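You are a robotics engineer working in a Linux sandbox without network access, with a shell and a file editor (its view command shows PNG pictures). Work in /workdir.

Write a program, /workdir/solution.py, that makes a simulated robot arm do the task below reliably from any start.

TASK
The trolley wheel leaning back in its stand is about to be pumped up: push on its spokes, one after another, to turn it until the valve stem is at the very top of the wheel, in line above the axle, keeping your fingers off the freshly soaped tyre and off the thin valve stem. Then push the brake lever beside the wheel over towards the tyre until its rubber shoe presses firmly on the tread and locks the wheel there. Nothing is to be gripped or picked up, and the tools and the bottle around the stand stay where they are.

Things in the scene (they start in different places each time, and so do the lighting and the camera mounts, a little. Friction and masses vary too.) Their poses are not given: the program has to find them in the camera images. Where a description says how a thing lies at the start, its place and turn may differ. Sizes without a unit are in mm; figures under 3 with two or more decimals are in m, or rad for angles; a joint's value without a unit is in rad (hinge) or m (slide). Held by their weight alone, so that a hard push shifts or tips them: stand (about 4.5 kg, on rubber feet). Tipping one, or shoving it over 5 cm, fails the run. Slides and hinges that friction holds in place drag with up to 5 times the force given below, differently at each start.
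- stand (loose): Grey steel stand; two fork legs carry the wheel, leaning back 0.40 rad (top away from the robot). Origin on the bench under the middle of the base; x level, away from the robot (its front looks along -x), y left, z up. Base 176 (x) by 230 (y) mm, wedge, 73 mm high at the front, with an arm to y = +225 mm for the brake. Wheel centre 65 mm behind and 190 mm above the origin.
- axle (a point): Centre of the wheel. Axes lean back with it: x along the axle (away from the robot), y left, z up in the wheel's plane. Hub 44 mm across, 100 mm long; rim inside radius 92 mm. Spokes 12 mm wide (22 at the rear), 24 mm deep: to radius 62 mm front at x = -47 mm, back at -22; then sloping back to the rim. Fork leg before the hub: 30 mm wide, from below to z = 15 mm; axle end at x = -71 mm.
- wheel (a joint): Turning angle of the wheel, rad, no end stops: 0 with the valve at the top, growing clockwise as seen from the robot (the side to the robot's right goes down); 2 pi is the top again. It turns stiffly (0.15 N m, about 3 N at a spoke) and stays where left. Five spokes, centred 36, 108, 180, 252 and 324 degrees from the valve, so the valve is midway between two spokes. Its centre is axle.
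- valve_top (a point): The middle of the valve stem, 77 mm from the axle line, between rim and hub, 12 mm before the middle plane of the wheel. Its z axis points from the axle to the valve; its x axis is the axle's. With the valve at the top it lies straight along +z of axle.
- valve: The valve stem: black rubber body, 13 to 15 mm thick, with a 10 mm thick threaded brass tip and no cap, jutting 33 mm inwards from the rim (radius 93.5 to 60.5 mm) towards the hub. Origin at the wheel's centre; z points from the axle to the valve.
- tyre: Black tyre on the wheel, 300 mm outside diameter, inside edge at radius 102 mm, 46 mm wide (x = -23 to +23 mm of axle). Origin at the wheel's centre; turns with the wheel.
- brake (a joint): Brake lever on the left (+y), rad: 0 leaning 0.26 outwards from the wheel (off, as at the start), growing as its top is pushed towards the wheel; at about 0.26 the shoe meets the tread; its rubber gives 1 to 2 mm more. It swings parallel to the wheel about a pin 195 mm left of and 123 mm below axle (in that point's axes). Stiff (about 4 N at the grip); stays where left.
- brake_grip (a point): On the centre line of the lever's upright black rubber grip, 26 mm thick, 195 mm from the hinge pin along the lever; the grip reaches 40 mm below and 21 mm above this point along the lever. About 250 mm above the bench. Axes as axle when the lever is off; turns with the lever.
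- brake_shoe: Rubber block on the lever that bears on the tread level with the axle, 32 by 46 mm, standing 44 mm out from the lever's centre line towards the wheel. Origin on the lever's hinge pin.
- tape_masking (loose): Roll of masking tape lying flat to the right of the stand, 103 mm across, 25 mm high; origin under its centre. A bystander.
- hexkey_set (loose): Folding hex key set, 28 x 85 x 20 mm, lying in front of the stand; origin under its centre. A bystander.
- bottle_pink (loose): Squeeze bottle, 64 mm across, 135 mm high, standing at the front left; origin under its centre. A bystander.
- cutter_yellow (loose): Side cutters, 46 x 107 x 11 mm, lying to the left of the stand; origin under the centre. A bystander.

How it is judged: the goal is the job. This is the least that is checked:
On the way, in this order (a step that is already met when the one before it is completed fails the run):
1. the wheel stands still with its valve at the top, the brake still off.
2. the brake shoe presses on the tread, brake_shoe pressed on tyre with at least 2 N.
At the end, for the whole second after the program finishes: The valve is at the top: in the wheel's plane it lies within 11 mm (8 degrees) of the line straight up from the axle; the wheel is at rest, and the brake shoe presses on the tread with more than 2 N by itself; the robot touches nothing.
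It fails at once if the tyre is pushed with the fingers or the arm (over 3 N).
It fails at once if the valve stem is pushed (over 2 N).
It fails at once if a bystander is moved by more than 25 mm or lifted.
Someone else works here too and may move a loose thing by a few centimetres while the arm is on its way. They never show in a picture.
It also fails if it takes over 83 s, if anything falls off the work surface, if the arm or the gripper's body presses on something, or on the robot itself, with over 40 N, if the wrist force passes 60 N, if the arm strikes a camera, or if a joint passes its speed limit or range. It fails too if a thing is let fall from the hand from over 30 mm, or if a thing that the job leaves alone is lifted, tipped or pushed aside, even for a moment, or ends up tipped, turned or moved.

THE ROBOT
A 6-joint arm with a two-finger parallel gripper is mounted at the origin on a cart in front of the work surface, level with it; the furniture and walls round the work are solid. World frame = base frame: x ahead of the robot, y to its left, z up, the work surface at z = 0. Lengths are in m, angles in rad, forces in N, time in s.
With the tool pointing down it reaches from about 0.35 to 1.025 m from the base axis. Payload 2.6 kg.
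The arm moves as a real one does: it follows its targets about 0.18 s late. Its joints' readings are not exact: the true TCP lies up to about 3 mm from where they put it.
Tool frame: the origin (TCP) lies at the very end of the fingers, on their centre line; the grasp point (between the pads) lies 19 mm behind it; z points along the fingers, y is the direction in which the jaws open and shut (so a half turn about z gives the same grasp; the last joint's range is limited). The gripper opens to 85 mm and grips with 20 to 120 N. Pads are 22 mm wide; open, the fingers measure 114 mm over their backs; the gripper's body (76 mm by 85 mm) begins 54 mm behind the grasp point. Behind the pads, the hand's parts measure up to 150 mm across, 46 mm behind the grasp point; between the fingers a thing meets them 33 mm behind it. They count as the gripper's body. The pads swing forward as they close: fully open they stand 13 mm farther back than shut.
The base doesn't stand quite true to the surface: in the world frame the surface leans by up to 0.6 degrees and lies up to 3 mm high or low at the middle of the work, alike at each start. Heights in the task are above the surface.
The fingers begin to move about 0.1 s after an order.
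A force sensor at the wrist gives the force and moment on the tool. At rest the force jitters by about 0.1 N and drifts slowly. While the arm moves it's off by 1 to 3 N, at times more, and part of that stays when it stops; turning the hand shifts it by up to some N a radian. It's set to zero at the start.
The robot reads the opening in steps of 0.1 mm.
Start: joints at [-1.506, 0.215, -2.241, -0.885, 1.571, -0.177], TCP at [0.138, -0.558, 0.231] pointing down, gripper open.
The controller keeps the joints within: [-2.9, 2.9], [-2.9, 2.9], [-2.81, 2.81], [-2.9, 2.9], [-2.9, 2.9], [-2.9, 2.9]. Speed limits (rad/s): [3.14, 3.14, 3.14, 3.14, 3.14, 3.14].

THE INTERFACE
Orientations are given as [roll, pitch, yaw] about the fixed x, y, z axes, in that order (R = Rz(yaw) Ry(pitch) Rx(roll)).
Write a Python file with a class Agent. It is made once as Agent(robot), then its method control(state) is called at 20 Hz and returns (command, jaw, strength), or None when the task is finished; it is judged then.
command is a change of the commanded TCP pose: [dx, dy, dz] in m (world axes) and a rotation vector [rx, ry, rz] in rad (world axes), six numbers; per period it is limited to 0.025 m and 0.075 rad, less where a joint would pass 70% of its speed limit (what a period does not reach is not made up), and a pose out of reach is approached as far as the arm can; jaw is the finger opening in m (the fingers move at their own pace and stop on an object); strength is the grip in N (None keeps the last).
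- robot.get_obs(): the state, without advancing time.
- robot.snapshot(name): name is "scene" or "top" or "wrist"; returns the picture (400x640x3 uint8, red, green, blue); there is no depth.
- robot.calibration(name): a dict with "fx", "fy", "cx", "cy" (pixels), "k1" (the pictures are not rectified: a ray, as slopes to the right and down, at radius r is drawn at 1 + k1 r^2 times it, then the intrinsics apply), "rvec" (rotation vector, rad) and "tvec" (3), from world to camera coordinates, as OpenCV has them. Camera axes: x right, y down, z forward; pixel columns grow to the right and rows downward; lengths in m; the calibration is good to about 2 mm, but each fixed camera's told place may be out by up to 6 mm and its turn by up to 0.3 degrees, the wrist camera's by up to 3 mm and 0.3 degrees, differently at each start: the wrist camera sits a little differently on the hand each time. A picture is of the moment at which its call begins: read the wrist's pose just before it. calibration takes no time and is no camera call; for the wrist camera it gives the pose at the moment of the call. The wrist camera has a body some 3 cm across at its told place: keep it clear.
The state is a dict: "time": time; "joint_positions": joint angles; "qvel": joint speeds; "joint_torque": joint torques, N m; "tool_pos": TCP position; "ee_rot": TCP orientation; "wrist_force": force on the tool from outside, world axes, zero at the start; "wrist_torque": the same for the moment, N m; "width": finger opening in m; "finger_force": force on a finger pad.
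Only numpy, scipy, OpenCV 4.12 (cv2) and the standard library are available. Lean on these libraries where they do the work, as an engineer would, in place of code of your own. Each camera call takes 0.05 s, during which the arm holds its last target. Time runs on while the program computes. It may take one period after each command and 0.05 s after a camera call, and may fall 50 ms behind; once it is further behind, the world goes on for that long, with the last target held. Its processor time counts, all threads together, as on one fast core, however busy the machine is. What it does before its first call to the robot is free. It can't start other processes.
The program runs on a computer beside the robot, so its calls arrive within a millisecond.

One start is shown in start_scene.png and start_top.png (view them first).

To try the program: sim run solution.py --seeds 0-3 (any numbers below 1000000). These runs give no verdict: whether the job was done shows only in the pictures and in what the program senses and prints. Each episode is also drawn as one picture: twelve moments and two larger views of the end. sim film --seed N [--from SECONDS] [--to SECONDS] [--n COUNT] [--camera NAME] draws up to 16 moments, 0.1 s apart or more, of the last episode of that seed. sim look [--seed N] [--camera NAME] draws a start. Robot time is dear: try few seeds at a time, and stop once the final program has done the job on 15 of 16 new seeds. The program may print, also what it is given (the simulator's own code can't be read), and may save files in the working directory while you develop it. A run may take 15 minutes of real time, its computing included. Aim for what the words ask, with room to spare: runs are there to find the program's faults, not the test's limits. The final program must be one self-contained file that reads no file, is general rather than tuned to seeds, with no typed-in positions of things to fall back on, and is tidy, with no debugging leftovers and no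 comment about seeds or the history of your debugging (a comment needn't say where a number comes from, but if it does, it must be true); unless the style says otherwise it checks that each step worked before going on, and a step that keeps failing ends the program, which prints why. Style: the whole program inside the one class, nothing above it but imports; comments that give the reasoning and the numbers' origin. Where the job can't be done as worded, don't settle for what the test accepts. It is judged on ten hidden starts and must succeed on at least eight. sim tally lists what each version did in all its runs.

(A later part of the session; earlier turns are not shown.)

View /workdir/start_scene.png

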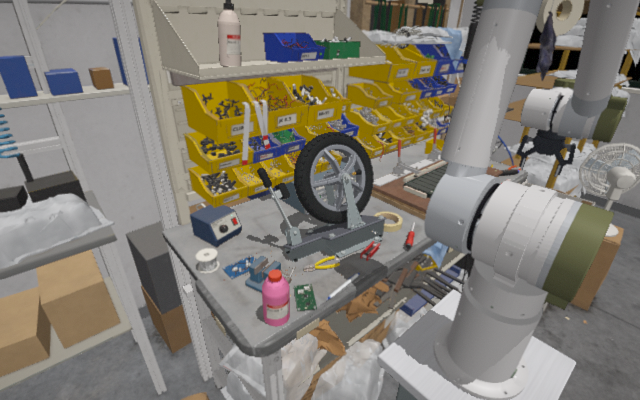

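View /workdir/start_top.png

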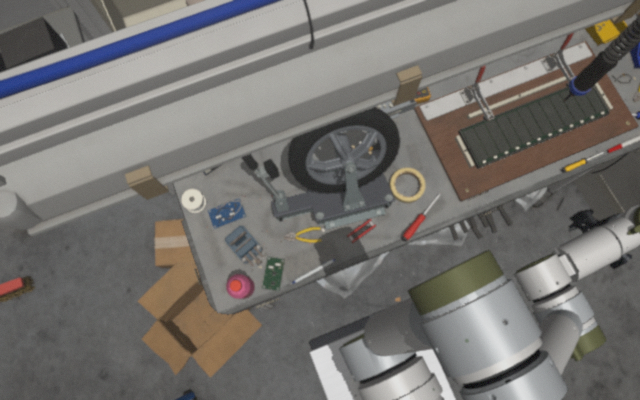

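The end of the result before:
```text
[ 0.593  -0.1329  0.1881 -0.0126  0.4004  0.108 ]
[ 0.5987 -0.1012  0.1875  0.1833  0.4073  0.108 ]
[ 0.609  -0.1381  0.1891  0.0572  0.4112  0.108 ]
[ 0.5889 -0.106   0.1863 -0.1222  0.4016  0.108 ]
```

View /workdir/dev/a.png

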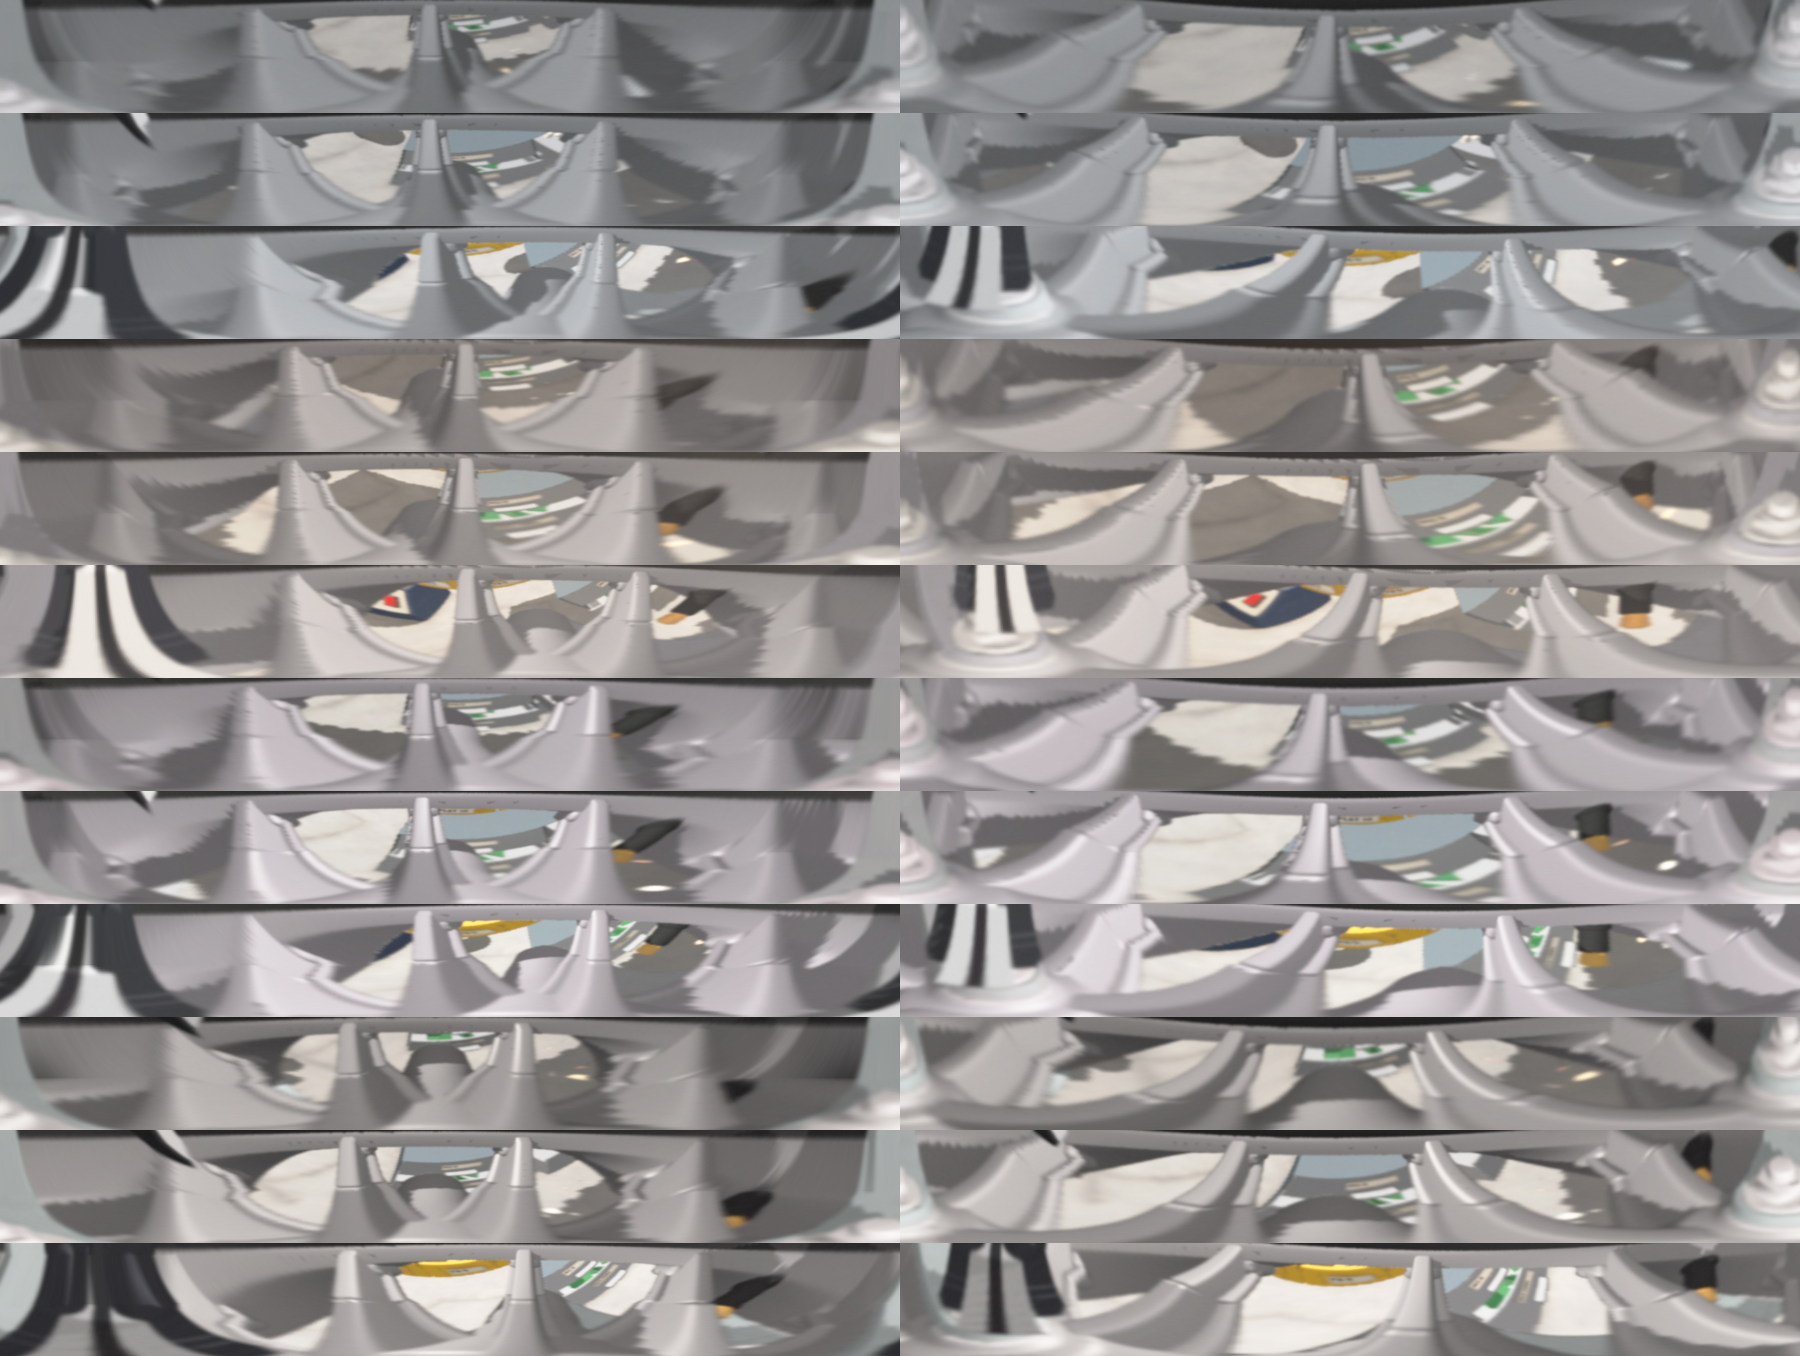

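```bash
cd /workdir; cat > solution.py <<'E'
import cv2
import numpy as np
from scipy.optimize import least_squares
from scipy.spatial.transform import Rotation


class Agent:
    """Turns the wheel's valve to the top by its spokes, then sets the brake.

    The shut fingers serve as one pusher. The fixed cameras find the wheel
    roughly; the wrist camera measures it afresh before and after every push.

    Most geometry is in the axle's axes (x along the axle away from the robot,
    y left, z up the wheel). A "clock" angle is a turn about that x axis:
    0 is up, positive is clockwise as the robot sees it. Units: m, rad, N, s.
    """

    DT = 0.05

    # Wheel and brake, from the task's description.
    LEAN, AXLE_HEIGHT = 0.40, 0.190
    PITCH = 2 * np.pi / 5                    # from spoke to spoke
    HUB = np.zeros(3)
    PIN = np.array([0.0, 0.195, -0.123])     # the brake lever's hinge
    GRIP_ALONG, GRIP_RADIUS = 0.195, 0.013
    LEVER_OFF = -0.26                        # clock angle; the shoe meets the tread at 0
    # The grey rim's outer edge against the tyre, measured in wrist pictures.
    RIM_RADIUS, RIM_X = 0.108, -0.0205

    # Arm: shoulder height, upper arm, forearm, sideways offset, wrist link and
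    # wrist to TCP, fitted to its joint and TCP readings.
    LINKS = (0.3252, 0.4439, 0.374, 0.1015, 0.2344, 0.2381)
    JOINT_LIMITS = np.array([2.9, 2.9, 2.81, 2.9, 2.9, 2.9])

    # So near the base, joint 4 cannot point the hand straight along the axle.
    # It points this much more steeply, tilted in the plane of the pushed part.
    TILT = 0.5
    FINGER_HALF = 0.0145                     # shut, to a finger's back: (114 - 85) / 2 mm

    # The tip goes 13 mm past the spokes' front (x = -47 mm). Its deepest corner,
    # 5 mm further in, is then 9 mm short of the valve (x = -19.5 mm) and 30 mm
    # inside the tyre's inner edge.
    SPOKE_X, SPOKE_ALONG = -0.034, 0.048
    SPOKE_ENTRY = 0.032                      # beside the spoke's centre line, near mid-gap
    HOVER_X, HOVER_ALONG = -0.085, 0.065     # clear of the axle end (x = -71 mm)
    MAX_STROKE = np.radians(80)              # about one spoke's worth, then take the next
    TOLERANCE = np.radians(2.0)              # the task allows 8 degrees

    def __init__(self, robot):
        self.robot = robot
        self.state = None
        self.pos = self.rot = None           # commanded TCP pose
        self.wheel = None                    # centre x, y, z, yaw, lean
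        self.spoke = None                    # clock angle of spoke 0, followed as it turns
        self.valve_votes = np.zeros(5)       # gap k lies clockwise of spoke k
        # Per direction: TCP to spoke's centre line in a push (finger + half a spoke).
        self.contact = {1: self.FINGER_HALF + 0.006, -1: self.FINGER_HALF + 0.006}
        self.script = self.run()

    def control(self, state):
        self.state = state
        command = next(self.script, None)
        return None if command is None else (command, 0.0, 60.0)

    # ------------------------------------------------------------------ the job

    def run(self):
        try:
            yield from self.approach()
            yield from self.turn_wheel()
            yield from self.set_brake()
            yield from self.final_check()
        except RuntimeError as reason:
            print(f"Stopped at {self.state['time']:.1f} s: {reason}")

    def approach(self):
        """Find the wheel in the fixed cameras and swing round to face it."""
        self.pos, self.rot = self.measured_pose()
        views = [self.view("scene"), self.view("top")]
        # Anywhere in reach ahead of the robot, facing it.
        score, self.wheel = self.search_tyre(views, [0.65, 0.0, 0.0], [0.25, 0.40, 0.6])
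        if score < 0.5:
            raise RuntimeError("no wheel found in the fixed cameras")
        # Stop 10 cm short: the stand may be moved while the arm is on its way.
        goal, goal_rot = self.hand_pose(self.HUB, 0.0, -0.125, 0.125)
        start, start_rot = self.pos, self.rot
        ends = [np.array([np.arctan2(p[1], p[0]), np.hypot(p[0], p[1]), p[2]])
                for p in (start, goal)]
        turn = (goal_rot * start_rot.inv()).as_rotvec()

        def swing(u):
            # An arc about the base, arched over whatever lies on the bench.
            azimuth, radius, z = ends[0] + u * (ends[1] - ends[0])
            pos = [radius * np.cos(azimuth), radius * np.sin(azimuth), z + 0.3 * u * (1 - u)]
            return np.array(pos), Rotation.from_rotvec(u * turn) * start_rot

        yield from self.follow(swing, 3.0)
        yield from self.settle()
        # At the start the arm sags some mm below its target, but no longer
        # once it has moved, so from here on the two can be taken as one.
        self.pos, self.rot = self.measured_pose()

    def turn_wheel(self):
        """Push spoke after spoke until the valve is seen at the top."""
        yield from self.look()
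        blocked = 0
        while True:
            # The brake needs up to 20 s of the 83.
            if self.state["time"] > 60:
                raise RuntimeError("the valve would not come to the top in time")
            error = self.valve_angle()
            if abs(error) < self.TOLERANCE:
                return
            start, end, side = self.plan_stroke(-error)
            hover = self.spoke_pose(start, side, self.SPOKE_ENTRY, inside=False)
            if np.linalg.norm(hover[0] - self.pos) > 0.008:
                # Go in only on a picture taken from right above the gap.
                yield from self.move(*hover)
                yield from self.look()
                continue
            if (yield from self.stroke(start, end, side)):
                continue
            blocked += 1
            if blocked == 3:
                raise RuntimeError("the finger keeps being blocked at the spokes")

    def plan_stroke(self, wanted):
        """Choose the spoke that can be pushed furthest: (from, to, direction)."""
        side = 1 if wanted > 0 else -1
        travel = abs(wanted) / np.ceil(abs(wanted) / self.MAX_STROKE)
        best = None
        for start in self.wrap(self.spoke + self.PITCH * np.arange(5)):
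            reached = 0.0
            for step in np.linspace(0, travel, 9):
                if not self.spoke_in_reach(start + side * step, side):
                    break
                reached = step
            # Among equals, stay where the arm is least folded: a little right of the top.
            merit = reached - 0.05 * abs(start + side * reached / 2 - 0.3)
            if reached > 0 and (best is None or merit > best[0]):
                best = (merit, start, start + side * reached, side)
        if best is None:
            raise RuntimeError("no spoke is within the arm's reach")
        return best[1:]

    def spoke_in_reach(self, clock, side):
        # The finger trails the spoke by up to 0.6 rad; it keeps to the wheel's
        # upper half, far from the fork leg.
        if max(abs(clock), abs(clock - 0.6 * side)) > np.pi / 2:
            return False
        return all(self.reachable(*self.spoke_pose(clock, side, self.SPOKE_ENTRY, inside))
                   for inside in (True, False))

    def spoke_pose(self, clock, side, gap, inside=True):
        """The hand `gap` behind the spoke at `clock`, ready to push towards `side`."""
        x, along = (self.SPOKE_X, self.SPOKE_ALONG) if inside else (self.HOVER_X, self.HOVER_ALONG)
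        return self.hand_pose(self.HUB, clock, x, along, side * gap)

    def stroke(self, start, end, side):
        """One push on one spoke, then a look. False if the finger was blocked."""
        entry, contact = self.SPOKE_ENTRY, self.contact[side]
        clock = start
        # Going in, nothing should be felt beyond the sensor's 3 N of error.
        free = yield from self.move(*self.spoke_pose(start, side, entry), speed=0.06, limit=6.0)
        if free:
            # The hand turns with the wheel, so the finger does not slide on the
            # spoke. That takes 15 N at most (5 x 3 N).
            zero = self.state["wrist_force"].copy()
            free = yield from self.move(*self.spoke_pose(start, side, contact),
                                        speed=0.02, limit=25.0)
            if free:
                free = yield from self.follow(
                    lambda u: self.spoke_pose(start + u * (end - start), side, contact),
                    0.6 + abs(end - start) / 0.6, limit=25.0, zero=zero)
                clock = start + self.progress * (end - start)
            yield from self.settle()
            yield from self.move(*self.spoke_pose(clock, side, entry - 0.004), speed=0.04)
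        yield from self.move(*self.spoke_pose(clock, side, entry, inside=False))
        self.spoke += clock - start
        expected = self.spoke
        yield from self.look()
        if free:
            # What the wheel overshot by tells where the finger really bears on
            # a spoke, the camera's mounting error included.
            overshoot = side * (self.spoke - expected)
            self.contact[side] += np.clip(overshoot * self.SPOKE_ALONG, -0.004, 0.004)
        return free

    def set_brake(self):
        """Push the lever's grip over until the force shows the shoe is squeezed."""
        # The finger's back lies against the grip, the tip 14 mm past its middle.
        touch = self.FINGER_HALF + self.GRIP_RADIUS
        entry = touch + 0.014

        def pose(clock, gap, inside=True):
            x, along = (0.014, -0.008) if inside else (-0.06, 0.03)
            return self.hand_pose(self.PIN, clock, x, self.GRIP_ALONG + along, gap)

        # Pass well in front of the tyre, and check the stand on the way.
        yield from self.move(*self.hand_pose(self.HUB, 0.0, -0.085, 0.11, 0.06))
        yield from self.move(*self.hand_pose(self.HUB, 0.0, -0.085, 0.11, 0.17))
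        view = yield from self.look(spokes=False)
        lever = self.measure_lever(view)
        print("lever", lever)
        clock = self.LEVER_OFF
        yield from self.move(*pose(clock, entry, inside=False))
        if not (yield from self.move(*pose(clock, entry), speed=0.06, limit=6.0)):
            yield from self.move(*pose(clock, entry, inside=False))
            raise RuntimeError("the finger was blocked beside the brake lever")
        yield from self.settle()
        zero = self.state["wrist_force"].copy()
        clock -= (entry - touch) / self.GRIP_ALONG
        drag, pressed = [], False
        while clock < 0.08 and not pressed:
            # Briskly over the free travel, creeping over the last centimetre.
            clock += self.DT * np.interp(clock, [-0.08, -0.04], [0.02, 0.004]) / self.GRIP_ALONG
            yield self.command(*pose(clock, touch))
            force = (zero - self.state["wrist_force"]) @ self.axes().apply([0, 1, 0])
            if -0.17 < clock < -0.04:
                drag.append(force)
            elif clock >= -0.04:
                pressed = force > np.median(drag) + 6.0
            if force > 32.0:
                break
        yield from self.settle()
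        yield from self.move(*pose(clock, entry), speed=0.02)
        yield from self.move(*pose(clock, entry, inside=False))
        yield from self.move(*self.hand_pose(self.HUB, 0.0, -0.085, 0.11, 0.17))
        view = yield from self.look(spokes=False)
        print("lever", self.measure_lever(view), clock, np.median(drag), force)
        if not pressed:
            raise RuntimeError("the brake shoe was not felt to meet the tread")

    def final_check(self):
        yield from self.move(*self.hand_pose(self.HUB, 0.0, -0.09, 0.10))
        yield from self.look()
        error = np.degrees(self.valve_angle())
        print(f"Done: brake set, valve {error:+.1f} degrees from the top.")

    # ---------------------------------------------------------------- geometry

    @staticmethod
    def wrap(angle, period=2 * np.pi):
        return (angle + period / 2) % period - period / 2

    @staticmethod
    def polar(clock, x, along, left=0.0):
        """Points `along` a ray at `clock` and to the `left` (anticlockwise) of it."""
        clock, x, along, left = np.broadcast_arrays(clock, x, along, left)
        sin, cos = np.sin(clock), np.cos(clock)
        return np.stack([x, left * cos - along * sin, along * cos + left * sin], -1)

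    def axes(self, wheel=None):
        yaw, lean = (self.wheel if wheel is None else wheel)[3:]
        return Rotation.from_euler("yz", [lean, yaw])

    def to_world(self, points):
        return self.wheel[:3] + points @ self.axes().as_matrix().T

    def hand_pose(self, pivot, clock, x, along, left=0.0):
        """TCP pose beside the ray at `clock` from `pivot`: the fingers' backs
        parallel to the ray, the camera on its outer side."""
        along_axle = Rotation.from_matrix([[0, 0, 1], [0, -1, 0], [1, 0, 0]])
        rot = self.axes() * Rotation.from_euler("yx", [self.TILT, clock]) * along_axle
        return self.to_world(pivot + self.polar(clock, x, along, left)), rot

    def reachable(self, pos, rot):
        """Whether joints 3 and 4, the two that run out here, stay inside their range."""
        shoulder, upper, fore, offset, link, hand = self.LINKS
        tool = rot.apply([0, 0, 1])
        wrist = pos - hand * tool
        base = np.arctan2(wrist[1], wrist[0]) - np.arcsin(offset / np.hypot(*wrist[:2]))
        ahead = np.array([np.cos(base), np.sin(base), 0])
        pitch = np.arctan2(-tool[2], tool @ ahead)
        out = wrist @ ahead - link * np.sin(pitch)
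        up = wrist[2] - link * np.cos(pitch) - shoulder
        bend = (out ** 2 + up ** 2 - upper ** 2 - fore ** 2) / (2 * upper * fore)
        if abs(bend) >= 1:
            return False
        elbow = np.arccos(bend)
        lift = np.arctan2(out, up) - np.arctan2(fore * np.sin(elbow), upper + fore * bend)
        return elbow < 2.81 - 0.03 and abs(pitch - lift - elbow) < 2.9 - 0.08

    # ------------------------------------------------------------------ motion

    def measured_pose(self):
        return np.array(self.state["tool_pos"]), Rotation.from_euler("xyz", self.state["ee_rot"])

    def command(self, pos, rot):
        step = np.r_[pos - self.pos, (rot * self.rot.inv()).as_rotvec()]
        self.pos, self.rot = pos, rot
        return step

    def follow(self, path, duration, limit=np.inf, zero=None):
        """Ease along path(0..1). False if the force changes by more than `limit`."""
        zero = self.state["wrist_force"].copy() if zero is None else zero
        for u in np.linspace(0, 1, int(duration / self.DT) + 2)[1:]:
            self.progress = u * u * (3 - 2 * u)
            yield self.command(*path(self.progress))
            if np.linalg.norm(self.state["wrist_force"] - zero) > limit:
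                return False
        return True

    def move(self, pos, rot, speed=0.15, limit=np.inf):
        """A straight move. Its mean turning rate, 0.8 rad/s, keeps the peak
        under the 1.5 rad/s that a command may ask for."""
        start, start_rot = self.pos, self.rot
        turn = (rot * start_rot.inv()).as_rotvec()
        duration = 0.2 + max(np.linalg.norm(pos - start) / speed, np.linalg.norm(turn) / 0.8)
        return (yield from self.follow(
            lambda u: (start + u * (pos - start), Rotation.from_rotvec(u * turn) * start_rot),
            duration, limit))

    def settle(self):
        """Wait out the arm's 0.18 s lag, and until its joints are still."""
        for tick in range(20):
            yield np.zeros(6)
            if tick >= 5 and np.abs(self.state["qvel"]).max() < 0.015:
                return

    # ------------------------------------------------------------------ vision

    def view(self, name):
        """A picture with its camera; the fingers are masked in the wrist's."""
        cal = self.robot.calibration(name)
        view = {
            "image": self.robot.snapshot(name).astype(np.float32),
            "K": np.array([[cal["fx"], 0, cal["cx"]], [0, cal["fy"], cal["cy"]], [0, 0, 1]]),
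            "k1": cal["k1"],
            "R": Rotation.from_rotvec(cal["rvec"]).as_matrix(),
            "t": np.asarray(cal["tvec"], float),
        }
        view["gray"] = view["image"].mean(2)
        view["clear"] = np.ones_like(view["gray"])
        if name == "wrist":
            # The shut hand's outline in pixels, read off a picture and widened
            # for the camera's mounting error.
            hand = [[280, 240], [375, 240], [385, 290], [610, 400], [45, 400], [270, 290]]
            cv2.fillPoly(view["clear"], [np.array(hand, np.int32)], 0.0)
        return view

    @staticmethod
    def project(view, points):
        # Written out: cv2.projectPoints is too slow for the tyre search.
        local = points @ view["R"].T + view["t"]
        slope = local[..., :2] / local[..., 2:]
        slope = slope * (1 + view["k1"] * (slope ** 2).sum(-1, keepdims=True))
        return slope * np.diag(view["K"])[:2] + view["K"][:2, 2]

    def sample(self, view, picture, points):
        """The picture's values at an array of world points; 0 outside it."""
        pixels = self.project(view, points).astype(np.float32).reshape(len(points), -1, 2)
        values = cv2.remap(picture, pixels, None, cv2.INTER_LINEAR)
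        return values.reshape(points.shape[:-1] + picture.shape[2:])

    def look(self, spokes=True):
        """Measure the stand's pose and the wheel's turn with the wrist camera."""
        for _ in range(3):
            yield from self.settle()
            view = self.view("wrist")
            if not self.fit_rim(view):
                # The stand is not where it was: search a few centimetres round.
                _, self.wheel = self.search_tyre([view], self.wheel[[0, 1, 3]], [0.06, 0.06, 0.3])
                if not self.fit_rim(view):
                    continue
            if spokes:
                self.measure_spokes(view)
                self.valve_votes += self.valve_scores(view)
            return view
        raise RuntimeError("the wrist camera cannot make out the wheel's rim")

    def search_tyre(self, views, middle, span):
        """Grid search in x, y and yaw for a black ring with lighter things
        inside and outside it. Returns (score up to 1, wheel pose)."""
        clock = np.linspace(0, 2 * np.pi, 20, endpoint=False)
        rings = self.polar(clock, [[-0.02], [-0.02], [0.0]], [[0.126], [0.09], [0.175]])
        # The tyre is drawn at about 30 to 50 of 255, the grey metal at over 80.
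        black = [cv2.GaussianBlur((v["image"].max(2) < 60) * v["clear"], (0, 0), 1) for v in views]
        for step in ([0.015, 0.015, 0.2], [0.003, 0.003, 0.04]):
            xs, ys, yaws = (np.arange(m - s, m + s + d / 2, d)
                            for m, s, d in zip(middle, span, step))
            centres = np.stack(np.meshgrid(xs, ys, self.AXLE_HEIGHT), -1).reshape(-1, 3)
            scores = np.zeros((len(yaws), len(centres)))
            for row, yaw in zip(scores, yaws):
                axes = Rotation.from_euler("yz", [self.LEAN, yaw]).as_matrix()
                points = centres[:, None, None] + rings @ axes.T
                for view, mask in zip(views, black):
                    row += self.sample(view, mask, points).mean(2) @ [1, -0.6, -0.4] / len(views)
            i, j = np.unravel_index(scores.argmax(), scores.shape)
            middle, span = [*centres[j, :2], yaws[i]], [0.021, 0.021, 0.2]
        return scores.max(), np.r_[centres[j], yaws[i], self.LEAN]

    def rim_rays(self, view, span):
        """Rays through the step from black tyre to grey rim, sought within
        `span` of where the present pose puts it."""
        step, window = 0.00025, 8
        clock = np.radians(np.arange(-180, 180, 3.0))
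        radii = self.RIM_RADIUS + np.arange(span, -span, -step)
        points = self.to_world(self.polar(clock[:, None], self.RIM_X, radii))
        gray = self.sample(view, view["gray"], points)
        clear = self.sample(view, view["clear"], points) > 0.99
        rise = gray[:, window:] - gray[:, :-window]
        rise *= (gray[:, :-window] < 80) & clear[:, window:] & clear[:, :-window]
        found = []
        for k, i in enumerate(rise.argmax(1)):
            if rise[k, i] > 15 and 0 < i < rise.shape[1] - 1:
                ramp = np.maximum.accumulate(gray[k, i:i + window + 1])
                radius = np.interp((ramp[0] + ramp[-1]) / 2, ramp, radii[i:i + window + 1])
                found.append((clock[k], radius))
        clock, radii = np.reshape(found, (-1, 2)).T
        camera = -view["R"].T @ view["t"]
        return camera, self.to_world(self.polar(clock, self.RIM_X, radii)) - camera

    def fit_rim(self, view):
        """Refine the wheel's pose on the rim's edge; keep it only if it fits."""
        before = self.wheel
        for span in (0.02, 0.008, 0.004):
            camera, rays = self.rim_rays(view, span)
            if len(rays) < 30:
                self.wheel = before
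                return False

            def misfit(wheel):
                # In mm. The known lean (to 0.6 degrees) and height weigh in lightly.
                axes = self.axes(wheel).as_matrix()
                origin, local = (camera - wheel[:3]) @ axes, rays @ axes
                hits = origin + local * (self.RIM_X - origin[0]) / local[:, :1]
                return np.r_[1000 * (np.hypot(hits[:, 1], hits[:, 2]) - self.RIM_RADIUS),
                             60 * (wheel[4] - self.LEAN), 60 * (wheel[2] - self.AXLE_HEIGHT)]

            fit = least_squares(misfit, self.wheel, loss="cauchy", f_scale=100 * span,
                                x_scale=[0.01, 0.01, 0.01, 0.1, 0.1], max_nfev=20)
            self.wheel = fit.x
        close = np.abs(fit.fun[:-2]) < 0.7
        self.quality = (close.sum(), len(close))
        if (close.sum() < 30 or close.mean() < 0.7
                or abs(self.wheel[2] - self.AXLE_HEIGHT) > 0.012):
            self.wheel = before
            return False
        return True

    def measure_spokes(self, view):
        """Find the turn at which the spokes' front edges lie on edges in the picture."""
        turns = np.linspace(0, self.PITCH, 144, endpoint=False)
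        clock = (turns[:, None] + self.PITCH * np.arange(5)).reshape(-1, 1, 1)
        # The front face is flat up to radius 62 mm, then slopes back to the rim.
        along = np.r_[np.linspace(0.036, 0.058, 8), np.linspace(0.068, 0.096, 8)]
        x = np.interp(along, [0.062, 0.100], [-0.047, -0.024])
        # Just outside and just inside either edge of the 12 mm wide face.
        left = np.array([-0.007, -0.0045, 0.0045, 0.007])[:, None]
        points = self.to_world(self.polar(clock, x, along, left))
        gray = self.sample(view, view["gray"], points)
        clear = self.sample(view, view["clear"], points).min(1, keepdims=True)
        steps = (gray[:, [1, 2]] - gray[:, [0, 3]]) * clear
        # The root keeps one strong edge in the background from outvoting ten weak ones.
        strength = np.sqrt(np.abs(steps)).mean((1, 2))
        # The fork leg's edges would pass for a spoke at the bottom.
        strength[np.abs(self.wrap(clock.ravel())) > np.radians(144)] = 0
        score = strength.reshape(-1, 5).sum(1)
        self.spoke_score = score
        best = turns[score.argmax()]
        self.spoke = best if self.spoke is None else self.spoke + self.wrap(best - self.spoke, self.PITCH)

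    def gap_angles(self):
        return self.wrap(self.spoke + self.PITCH * (np.arange(5) + 0.5))

    def valve_scores(self, view):
        """For each gap, 0 to 1: does it show a black stem with a brass tip?"""
        clock = self.gap_angles()[:, None, None]
        left = np.array([-0.013, -0.002, 0.0, 0.002, 0.013])[:, None]

        def strip(inner, outer):
            points = self.to_world(self.polar(clock, -0.012, np.linspace(inner, outer, 6), left))
            colour = self.sample(view, view["image"], points).mean(2) + 1
            clear = self.sample(view, view["clear"], points).min((1, 2))
            return colour[:, 1:4].mean(1), colour[:, [0, 4]], clear

        body, beside_body, body_clear = strip(0.076, 0.086)
        tip, beside_tip, tip_clear = strip(0.063, 0.069)
        darker = 1 - body.max(-1) / beside_body.max(-1).min(1)

        def warmth(rgb):
            return (rgb[..., 0] - rgb[..., 2]) / (rgb[..., 0] + rgb[..., 2])

        warmer = warmth(tip) - warmth(beside_tip).min(1)
        self.features = (darker, warmer, body.max(-1), warmth(body))
        return np.sqrt(np.clip(darker / 0.4, 0, 1) * np.clip(warmer / 0.25, 0, 1)) * body_clear * tip_clear

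    def valve_angle(self):
        """The valve's clock angle. Until it has been seen it is taken to be in
        the lowest gap, where the hub and the fork leg hide it."""
        gaps = self.gap_angles()
        if self.valve_votes.max() > 0.5:
            return gaps[self.valve_votes.argmax()]
        return gaps[np.abs(gaps).argmax()]

    def measure_lever(self, view):
        """The lever's clock angle, by its black grip against lighter things."""
        clock = np.arange(self.LEVER_OFF - 0.1, 0.12, 0.004)
        along = self.GRIP_ALONG + np.linspace(-0.03, 0.01, 9)
        left = np.array([-0.017, -0.009, 0.0, 0.009, 0.017])[:, None]
        points = self.to_world(self.PIN + self.polar(clock[:, None, None], 0.0, along, left))
        level = np.log(self.sample(view, view["gray"], points) + 10).mean(2)
        contrast = level[:, [0, 4]].mean(1) - level[:, 1:4].mean(1)
        top = contrast > 0.9 * contrast.max()
        return clock[top].mean(), contrast.max()
E
cat > dev/t1.py <<'E'
import sys,pickle,glob,time,numpy as np,cv2
sys.path.insert(0,'/workdir')
from solution import Agent
np.set_printoptions(precision=3,suppress=True,linewidth=200)
class Rb:
    def calibration(s,n): return s.d[n][0]
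    def snapshot(s,n): return s.d[n][1]
for f in sorted(glob.glob('dev/s2_*.pk')):
    log,pics,C,yaw=pickle.load(open(f,'rb'))
    r=Rb();a=Agent(r);r.d=pics[0]
    s,a.wheel=a.search_tyre([a.view('scene'),a.view('top')],[.65,0,0],[.25,.4,.6]);print(s,a.wheel)
    for i,p in enumerate(pics[1:]):
        r.d=p;v=a.view('wrist');t=time.time();ok=a.fit_rim(v)
        print(' ',ok,a.wheel,a.quality,end=' ')
        if i<4:
            a.measure_spokes(v);sc=a.spoke_score;j=sc.argmax();o=np.roll(sc,-j)[10:-10].max()
            print('spoke %.1f peak %.1f second %.1f'%(np.degrees(a.spoke),sc.max(),o),np.degrees(a.gap_angles()).round(),a.valve_scores(v),round(time.time()-t,3))
        else: print(a.measure_lever(v))
        if i==3:
            w=a.wheel.copy();n=0
            for k in range(20):
                a.wheel=w+np.random.uniform(-1,1,5)*[.04,.04,0,.15,0]
                ok=a.fit_rim(v)
                if not ok: _,a.wheel=a.search_tyre([v],a.wheel[[0,1,3]],[.06,.06,.3]); ok=a.fit_rim(v)
                n+=ok and np.abs(a.wheel-w)[:3].max()<.002
            print('   recover',n);a.wheel=w
E
python3 dev/t1.py
```

```text
0.9278227582108229 [ 0.595 -0.133  0.19  -0.08   0.4  ]
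  True [ 0.593 -0.133  0.188 -0.011  0.407] (np.int64(92), 94) spoke 62.0 peak 9.0 second 6.8 [  98.  170. -118.  -46.   26.] [0. 0. 0. 0. 0.] 0.02
  True [ 0.593 -0.133  0.187 -0.012  0.405] (np.int64(94), 94) spoke 62.0 peak 11.5 second 9.7 [  98.  170. -118.  -46.   26.] [0.    0.    0.066 0.    0.   ] 0.016
  True [ 0.593 -0.132  0.188 -0.009  0.403] (np.int64(96), 96) spoke 64.5 peak 13.5 second 10.0 [ 101.  172. -115.  -44.   28.] [0.034 0.    0.    0.058 0.   ] 0.017
  True [ 0.593 -0.133  0.188 -0.011  0.406] (np.int64(97), 97) spoke 62.0 peak 11.4 second 8.6 [  98.  170. -118.  -46.   26.] [0.    0.    0.011 0.004 0.   ] 0.017
   recover 20
  True [ 0.594 -0.133  0.19  -0.014  0.399] (np.int64(48), 51) (np.float64(-0.26799999999999985), np.float32(1.3172941))
0.8899423767114059 [ 0.595 -0.1    0.19   0.2    0.4  ]
  True [ 0.599 -0.101  0.188  0.182  0.409] (np.int64(94), 95) spoke 6.5 peak 10.2 second 7.3 [  42.  114. -174. -102.  -29.] [0.103 0.    0.    0.    0.029] 0.017
  True [ 0.599 -0.101  0.187  0.18   0.409] (np.int64(98), 99) spoke 6.5 peak 13.1 second 9.4 [  42.  114. -174. -102.  -29.] [0.    0.316 0.    0.    0.   ] 0.016
  True [ 0.6   -0.101  0.189  0.186  0.405] (np.int64(95), 95) spoke 7.0 peak 11.9 second 9.8 [  43.  115. -173. -101.  -29.] [0. 1. 0. 0. 0.] 0.017
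  True [ 0.599 -0.101  0.187  0.179  0.41 ] (np.int64(97), 97) spoke 6.5 peak 12.0 second 8.9 [  42.  114. -174. -102.  -29.] [0.    0.    0.    0.    0.028] 0.017
   recover 18
  False [ 0.599 -0.101  0.187  0.179  0.41 ] (np.int64(37), 42) (np.float64(-0.27199999999999985), np.float32(1.0147986))
0.8395621663890779 [ 0.604 -0.136  0.19   0.04   0.4  ]
  True [ 0.609 -0.138  0.189  0.056  0.41 ] (np.int64(95), 95) spoke 59.5 peak 11.6 second 8.4 [  96.  168. -120.  -48.   24.] [0. 0. 0. 0. 0.] 0.018
  True [ 0.609 -0.138  0.189  0.055  0.41 ] (np.int64(95), 95) spoke 59.5 peak 15.0 second 10.8 [  96.  168. -120.  -48.   24.] [0.526 0.    0.    0.033 0.   ] 0.017
  True [ 0.609 -0.138  0.19   0.059  0.407] (np.int64(97), 97) spoke 60.0 peak 14.4 second 10.8 [  96.  168. -120.  -48.   24.] [0.931 0.    0.    0.    0.   ] 0.016
  True [ 0.609 -0.138  0.189  0.056  0.41 ] (np.int64(98), 98) spoke 59.0 peak 15.5 second 10.8 [  95.  167. -121.  -49.   23.] [0. 0. 0. 0. 0.] 0.018
   recover 20
  True [ 0.61  -0.138  0.19   0.056  0.407] (np.int64(49), 55) (np.float64(-0.26799999999999985), np.float32(1.308219))
0.8959248721599579 [ 0.592 -0.1    0.19  -0.24   0.4  ]
  True [ 0.588 -0.106  0.187 -0.122  0.407] (np.int64(88), 89) spoke 29.5 peak 9.0 second 8.0 [  66.  138. -150.  -78.   -7.] [0.    0.    0.    0.    0.131] 0.018
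  True [ 0.589 -0.106  0.186 -0.122  0.407] (np.int64(89), 91) spoke 30.0 peak 17.0 second 11.2 [  66.  138. -150.  -78.   -6.] [0.    0.    0.    0.    0.005] 0.016
  True [ 0.589 -0.105  0.186 -0.119  0.407] (np.int64(91), 91) spoke 31.0 peak 11.7 second 8.8 [  67.  139. -149.  -77.   -5.] [0.079 0.493 0.    0.    0.014] 0.017
  True [ 0.589 -0.106  0.186 -0.122  0.407] (np.int64(94), 94) spoke 30.0 peak 12.9 second 9.9 [  66.  138. -150.  -78.   -6.] [0. 0. 0. 0. 0.] 0.017
   recover 20
  False [ 0.589 -0.106  0.186 -0.122  0.407] (np.int64(24), 41) (np.float64(-0.27399999999999985), np.float32(1.5124452))
```

```bash
cd /workdir; cat > dev/t2.py <<'E'
import sys,pickle,glob,time,numpy as np,cv2
sys.path.insert(0,'/workdir')
from solution import Agent
class Rb:
    def calibration(s,n): return s.d[n][0]
    def snapshot(s,n): return s.d[n][1]
rows=[]
for f,sp in zip(sorted(glob.glob('dev/s2_*.pk')),(63,6.5,59.5,30.5)):
    log,pics,C,yaw=pickle.load(open(f,'rb'))
    r=Rb();a=Agent(r);a.wheel=np.r_[C,yaw,.4];row=[]
    for i,p in enumerate(pics[1:4]):
        r.d=p;v=a.view('wrist');a.fit_rim(v);a.fit_rim(v)
        for c in np.sort(a.wrap(np.radians(sp)+a.PITCH*np.arange(5))):
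            al=np.arange(.11,.025,-.00025)[:,None];le=np.arange(.015,-.015,-.00025)
            im=a.sample(v,v['image'],a.to_world(a.polar(c,np.interp(al,[.062,.1],[-.047,-.024]),al,le)))
            im=np.clip((im-50)*1.6,0,255); im[::12,[36,84]]=(255,0,0); im[:,0]=255
            row.append(im)
    rows.append(np.hstack(row))
cv2.imwrite('dev/a.png',np.vstack(rows)[...,::-1].astype(np.uint8))
E
python3 dev/t2.py
```

View /workdir/dev/a.png

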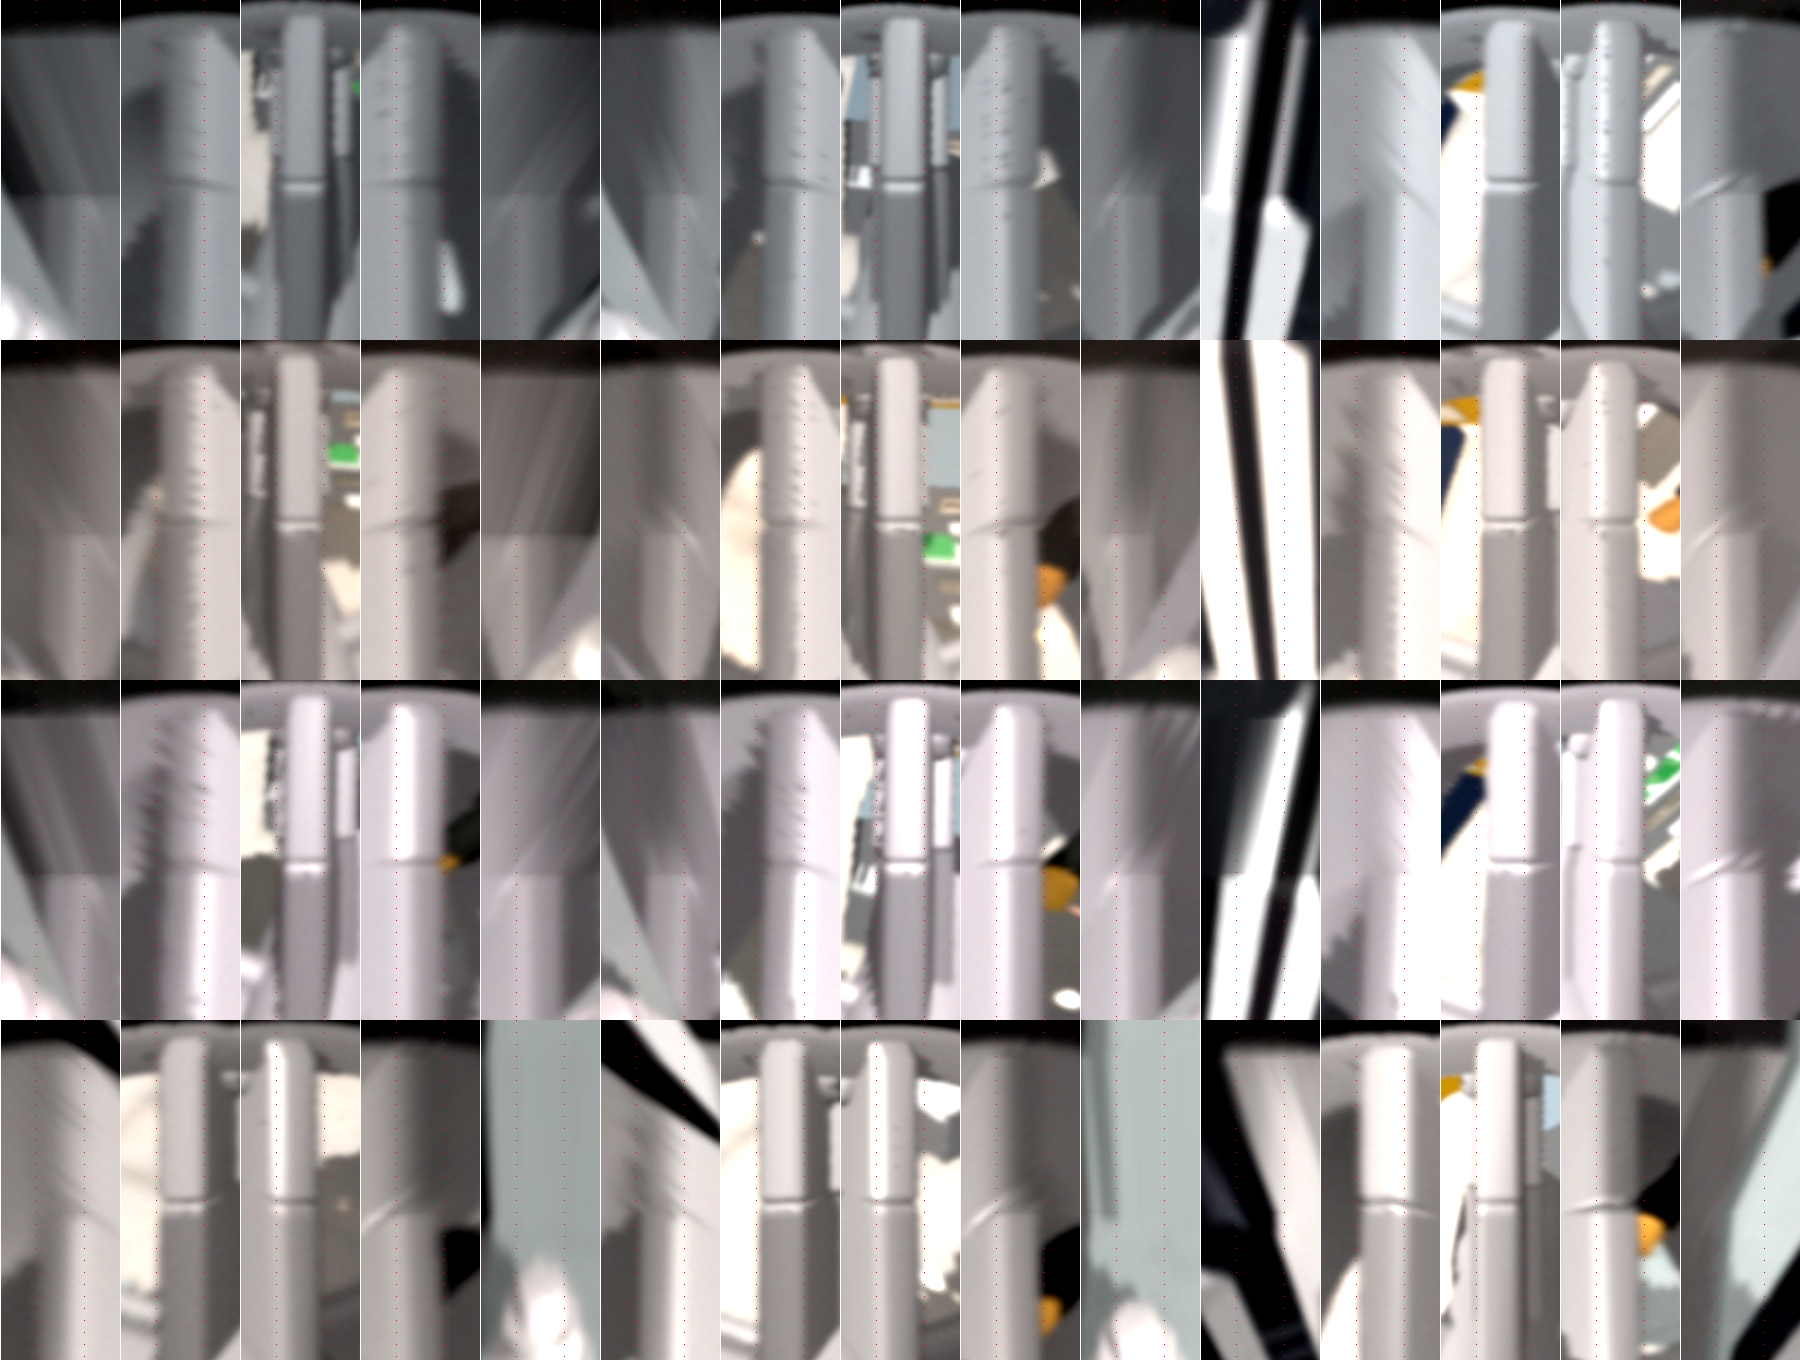

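```bash
cd /workdir; python3 - <<'E'
s=open('solution.py').read()
i=s.index('        # The front face is flat up to'); j=s.index('        self.spoke_score = score')
s=s[:i]+'''        # The front face is flat up to radius 62 mm, then slopes back to the rim.
        along = np.r_[np.linspace(0.034, 0.058, 7), np.linspace(0.068, 0.098, 11)]
        x = np.interp(along, [0.062, 0.100], [-0.047, -0.024])
        # Just outside and just inside either rounded edge of the 12 mm wide face.
        left = np.array([-0.0068, -0.0038, 0.0038, 0.0068])[:, None]
        points = self.to_world(self.polar(clock, x, along, left))
        gray = self.sample(view, view["gray"], points)
        clear = self.sample(view, view["clear"], points).min(1, keepdims=True)
        face = gray[:, [1, 2]]
        steps = (face - gray[:, [0, 3]]) * clear
        # Roots keep one strong edge in the background from outvoting many weak ones.
        edges = np.sqrt(np.abs(steps))
        # Unlike clutter, a spoke is even along its length (but for the bend) ...
        mottle = np.sqrt(np.abs(np.delete(np.diff(face) * clear[..., 1:], 6, -1)))
        # ... and its end, lying over the rim, is the lighter of the two.
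        ends = (np.sign(steps) * edges)[..., -3:]
        strength = edges.mean((1, 2)) - mottle.mean((1, 2)) + 0.5 * ends.mean((1, 2))
        # The fork leg's edges would pass for a spoke at the bottom.
        strength[np.abs(self.wrap(clock.ravel())) > np.radians(144)] = 0
        score = strength.reshape(-1, 5).sum(1)
'''+s[j:]
open('solution.py','w').write(s)
E
python3 dev/t1.py | grep spoke | cut -c60-
cat > dev/mk.sh <<'E'
cd /workdir
sed 's/^class Agent:/class Base:/' solution.py > dev/run.py
cat >> dev/run.py <<'F'

import pickle,time
np.set_printoptions(precision=4,suppress=True,linewidth=200)
class Spy:
    def __init__(s,r): s.r=r; s.pics=[]
    def calibration(s,n): s.c=s.r.calibration(n); return s.c
    def snapshot(s,n):
        im=s.r.snapshot(n); s.pics.append(dict(name=n,cal=s.c,im=im)); return im
class Agent(Base):
    def __init__(s,r):
        super().__init__(Spy(r)); s.log=[]; s.id=int(time.time()*1000)%10**8
    def look(s,*a,**k):
        v=yield from super().look(*a,**k)
        s.robot.pics[-1].update(wheel=s.wheel.copy(),spoke=s.spoke,valve=s.valve_angle(),t=s.state['time'],n=len(s.log))
        print('%.1f'%s.state['time'],s.wheel,'valve %.1f'%np.degrees(s.valve_angle()),s.valve_votes.round(1),'c %.1f %.1f'%(s.contact[1]*1e3,s.contact[-1]*1e3))
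        return v
    def stroke(s,a,b,c):
        n=len(s.log); r=yield from super().stroke(a,b,c)
        F=np.array([l[0]['wrist_force'] for l in s.log[n:]]); F=(F-F[0])
        print('   stroke %.0f -> %.0f'%(np.degrees(a),np.degrees(b)),r,'Fmax %.1f'%np.linalg.norm(F,axis=1).max())
        return r
    def control(s,st):
        c=super().control(st); s.log.append((st,s.pos,s.rot.as_rotvec()))
        if c is None:
            q=np.array([l[0]['joint_positions'] for l in s.log]); print('id',s.id,q.min(0).round(2),q.max(0).round(2))
            pickle.dump((s.log,s.robot.pics),open('/workdir/dev/r_%d.pk'%s.id,'wb'))
        return c
F
E
bash dev/mk.sh; sim run dev/run.py --seeds 0-0
```

```text
94) spoke 63.5 peak 9.6 second 3.0 [ 100.  172. -116.  -44.   28.] [0. 0. 0. 0. 0.] 0.025
94) spoke 63.5 peak 10.6 second 5.8 [ 100.  172. -116.  -44.   28.] [0.02  0.    0.004 0.    0.   ] 0.02
96) spoke 63.0 peak 11.9 second 4.4 [  99.  171. -117.  -45.   27.] [0.    0.    0.    0.119 0.   ] 0.021
97) spoke 63.0 peak 11.2 second 4.8 [  99.  171. -117.  -45.   27.] [0.013 0.    0.    0.002 0.   ] 0.02
95) spoke 6.5 peak 12.2 second 3.3 [  42.  114. -174. -102.  -29.] [0.103 0.    0.    0.    0.029] 0.021
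99) spoke 6.0 peak 14.7 second 4.3 [  42.  114. -174. -102.  -30.] [0.    0.265 0.    0.    0.   ] 0.02
95) spoke 6.0 peak 11.7 second 5.9 [  42.  114. -174. -102.  -30.] [0. 1. 0. 0. 0.] 0.02
97) spoke 6.0 peak 13.6 second 4.4 [  42.  114. -174. -102.  -30.] [0.    0.    0.    0.    0.014] 0.021
95) spoke 60.0 peak 12.3 second 5.2 [  96.  168. -120.  -48.   24.] [0.025 0.    0.    0.    0.   ] 0.021
95) spoke 60.0 peak 15.1 second 5.6 [  96.  168. -120.  -48.   24.] [0.636 0.    0.    0.036 0.   ] 0.019
97) spoke 60.0 peak 15.7 second 5.7 [  96.  168. -120.  -48.   24.] [0.931 0.    0.    0.    0.   ] 0.019
98) spoke 60.0 peak 14.5 second 5.2 [  96.  168. -120.  -48.   24.] [0.029 0.    0.    0.    0.   ] 0.019
89) spoke 29.5 peak 7.6 second 5.3 [  66.  138. -150.  -78.   -7.] [0.    0.    0.    0.    0.131] 0.022
91) spoke 29.5 peak 10.3 second 7.9 [  66.  138. -150.  -78.   -7.] [0.   0.   0.   0.   0.01] 0.02
91) spoke 30.0 peak 15.3 second 4.1 [  66.  138. -150.  -78.   -6.] [0.    0.401 0.    0.    0.018] 0.02
94) spoke 29.5 peak 10.5 second 7.3 [  66.  138. -150.  -78.   -7.] [0. 0. 0. 0. 0.] 0.021
seed 0: ran (66.05 s, 0.1 s of it while the program computed)
  peaks (forces smoothed over 0.04 s; joint_speed as a share of its limit): {'wrist_N': 18.5, 'joint_speed': 0.25}
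  printed:
    4.0 [ 0.5927 -0.1329  0.1883 -0.0104  0.4066] valve 171.5 [0.  0.  0.  0.  0.3] c 20.5 20.5
    5.2 [ 0.5929 -0.1335  0.1878 -0.011   0.4086] valve 171.0 [0.  0.  0.  0.  0.3] c 20.5 20.5
    10.4 [ 0.5931 -0.1342  0.1878 -0.0167  0.4114] valve -152.0 [0.  0.  0.  0.  0.3] c 20.5 20.5
       stroke -9 -> -45 True Fmax 16.5
    12.6 [ 0.5932 -0.1328  0.188  -0.0095  0.4048] valve -151.0 [0.  0.  0.  0.  0.3] c 20.5 20.0
    18.5 [ 0.5937 -0.1321  0.189  -0.0126  0.3988] valve -168.5 [0.  0.  0.  0.  0.4] c 20.5 20.0
       stroke 29 -> 86 True Fmax 15.1
    20.8 [ 0.5932 -0.1331  0.1877 -0.0106  0.4065] valve -167.5 [0.  0.  0.  0.  0.4] c 18.7 20.0
    26.9 [ 0.5935 -0.1321  0.1886 -0.0102  0.4007] valve 175.5 [0.  0.  0.  0.  0.4] c 18.7 20.0
       stroke 12 -> 68 True Fmax 19.6
    29.1 [ 0.5928 -0.1334  0.1879 -0.0109  0.4072] valve 176.0 [0.  0.  0.  0.  0.4] c 18.0 20.0
    34.6 [ 0.5931 -0.1342  0.1879 -0.0164  0.4116] valve -156.0 [0.  0.  0.  0.  0.4] c 18.0 20.0
       stroke -4 -> -48 True Fmax 16.3
    36.8 [ 0.5932 -0.1328  0.1879 -0.0102  0.4053] valve -155.5 [0.  0.  0.  0.  0.4] c 18.0 20.0
    42.9 [ 0.5937 -0.1321  0.189  -0.0132  0.3989] valve -169.0 [0.  0.  0.  0.  0.4] c 18.0 20.0
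       stroke 25 -> 83 True Fmax 17.2
    45.1 [ 0.5932 -0.1331  0.1877 -0.0102  0.4063] valve -168.5 [0.  0.  0.  0.  0.4] c 18.2 20.0
    51.2 [ 0.5935 -0.1322  0.1887 -0.0105  0.4   ] valve 175.5 [0.  0.  0.  0.  0.4] c 18.2 20.0
       stroke 11 -> 68 True Fmax 19.5
    53.4 [ 0.5929 -0.1334  0.1878 -0.0105  0.4084] valve -40.0 [0.  1.  0.  0.  0.4] c 18.0 20.0
    54.4 [ 0.5933 -0.1334  0.1876 -0.0125  0.4083] valve -39.0 [0.  2.  0.  0.  0.4] c 18.0 20.0
    60.0 [ 0.5932 -0.1326  0.1881 -0.0098  0.4043] valve -3.0 [0.  3.  0.  0.  0.4] c 18.0 20.0
       stroke -3 -> 36 True Fmax 13.8
    64.7 [ 0.5932 -0.1326  0.188  -0.0089  0.4052] valve -0.5 [0.  4.  0.  0.  0.4] c 15.5 20.0
       stroke 33 -> 36 True Fmax 12.3
    Stopped at 64.7 s: the valve would not come to the top in time
    id 14094509 [-1.51 -0.1  -2.68 -2.78  1.42 -0.98] [-0.3   0.97 -2.24 -0.85  2.74  0.58]
seed 0 drawn, picture: /workdir/pics/film_10_0.png
1 run
```

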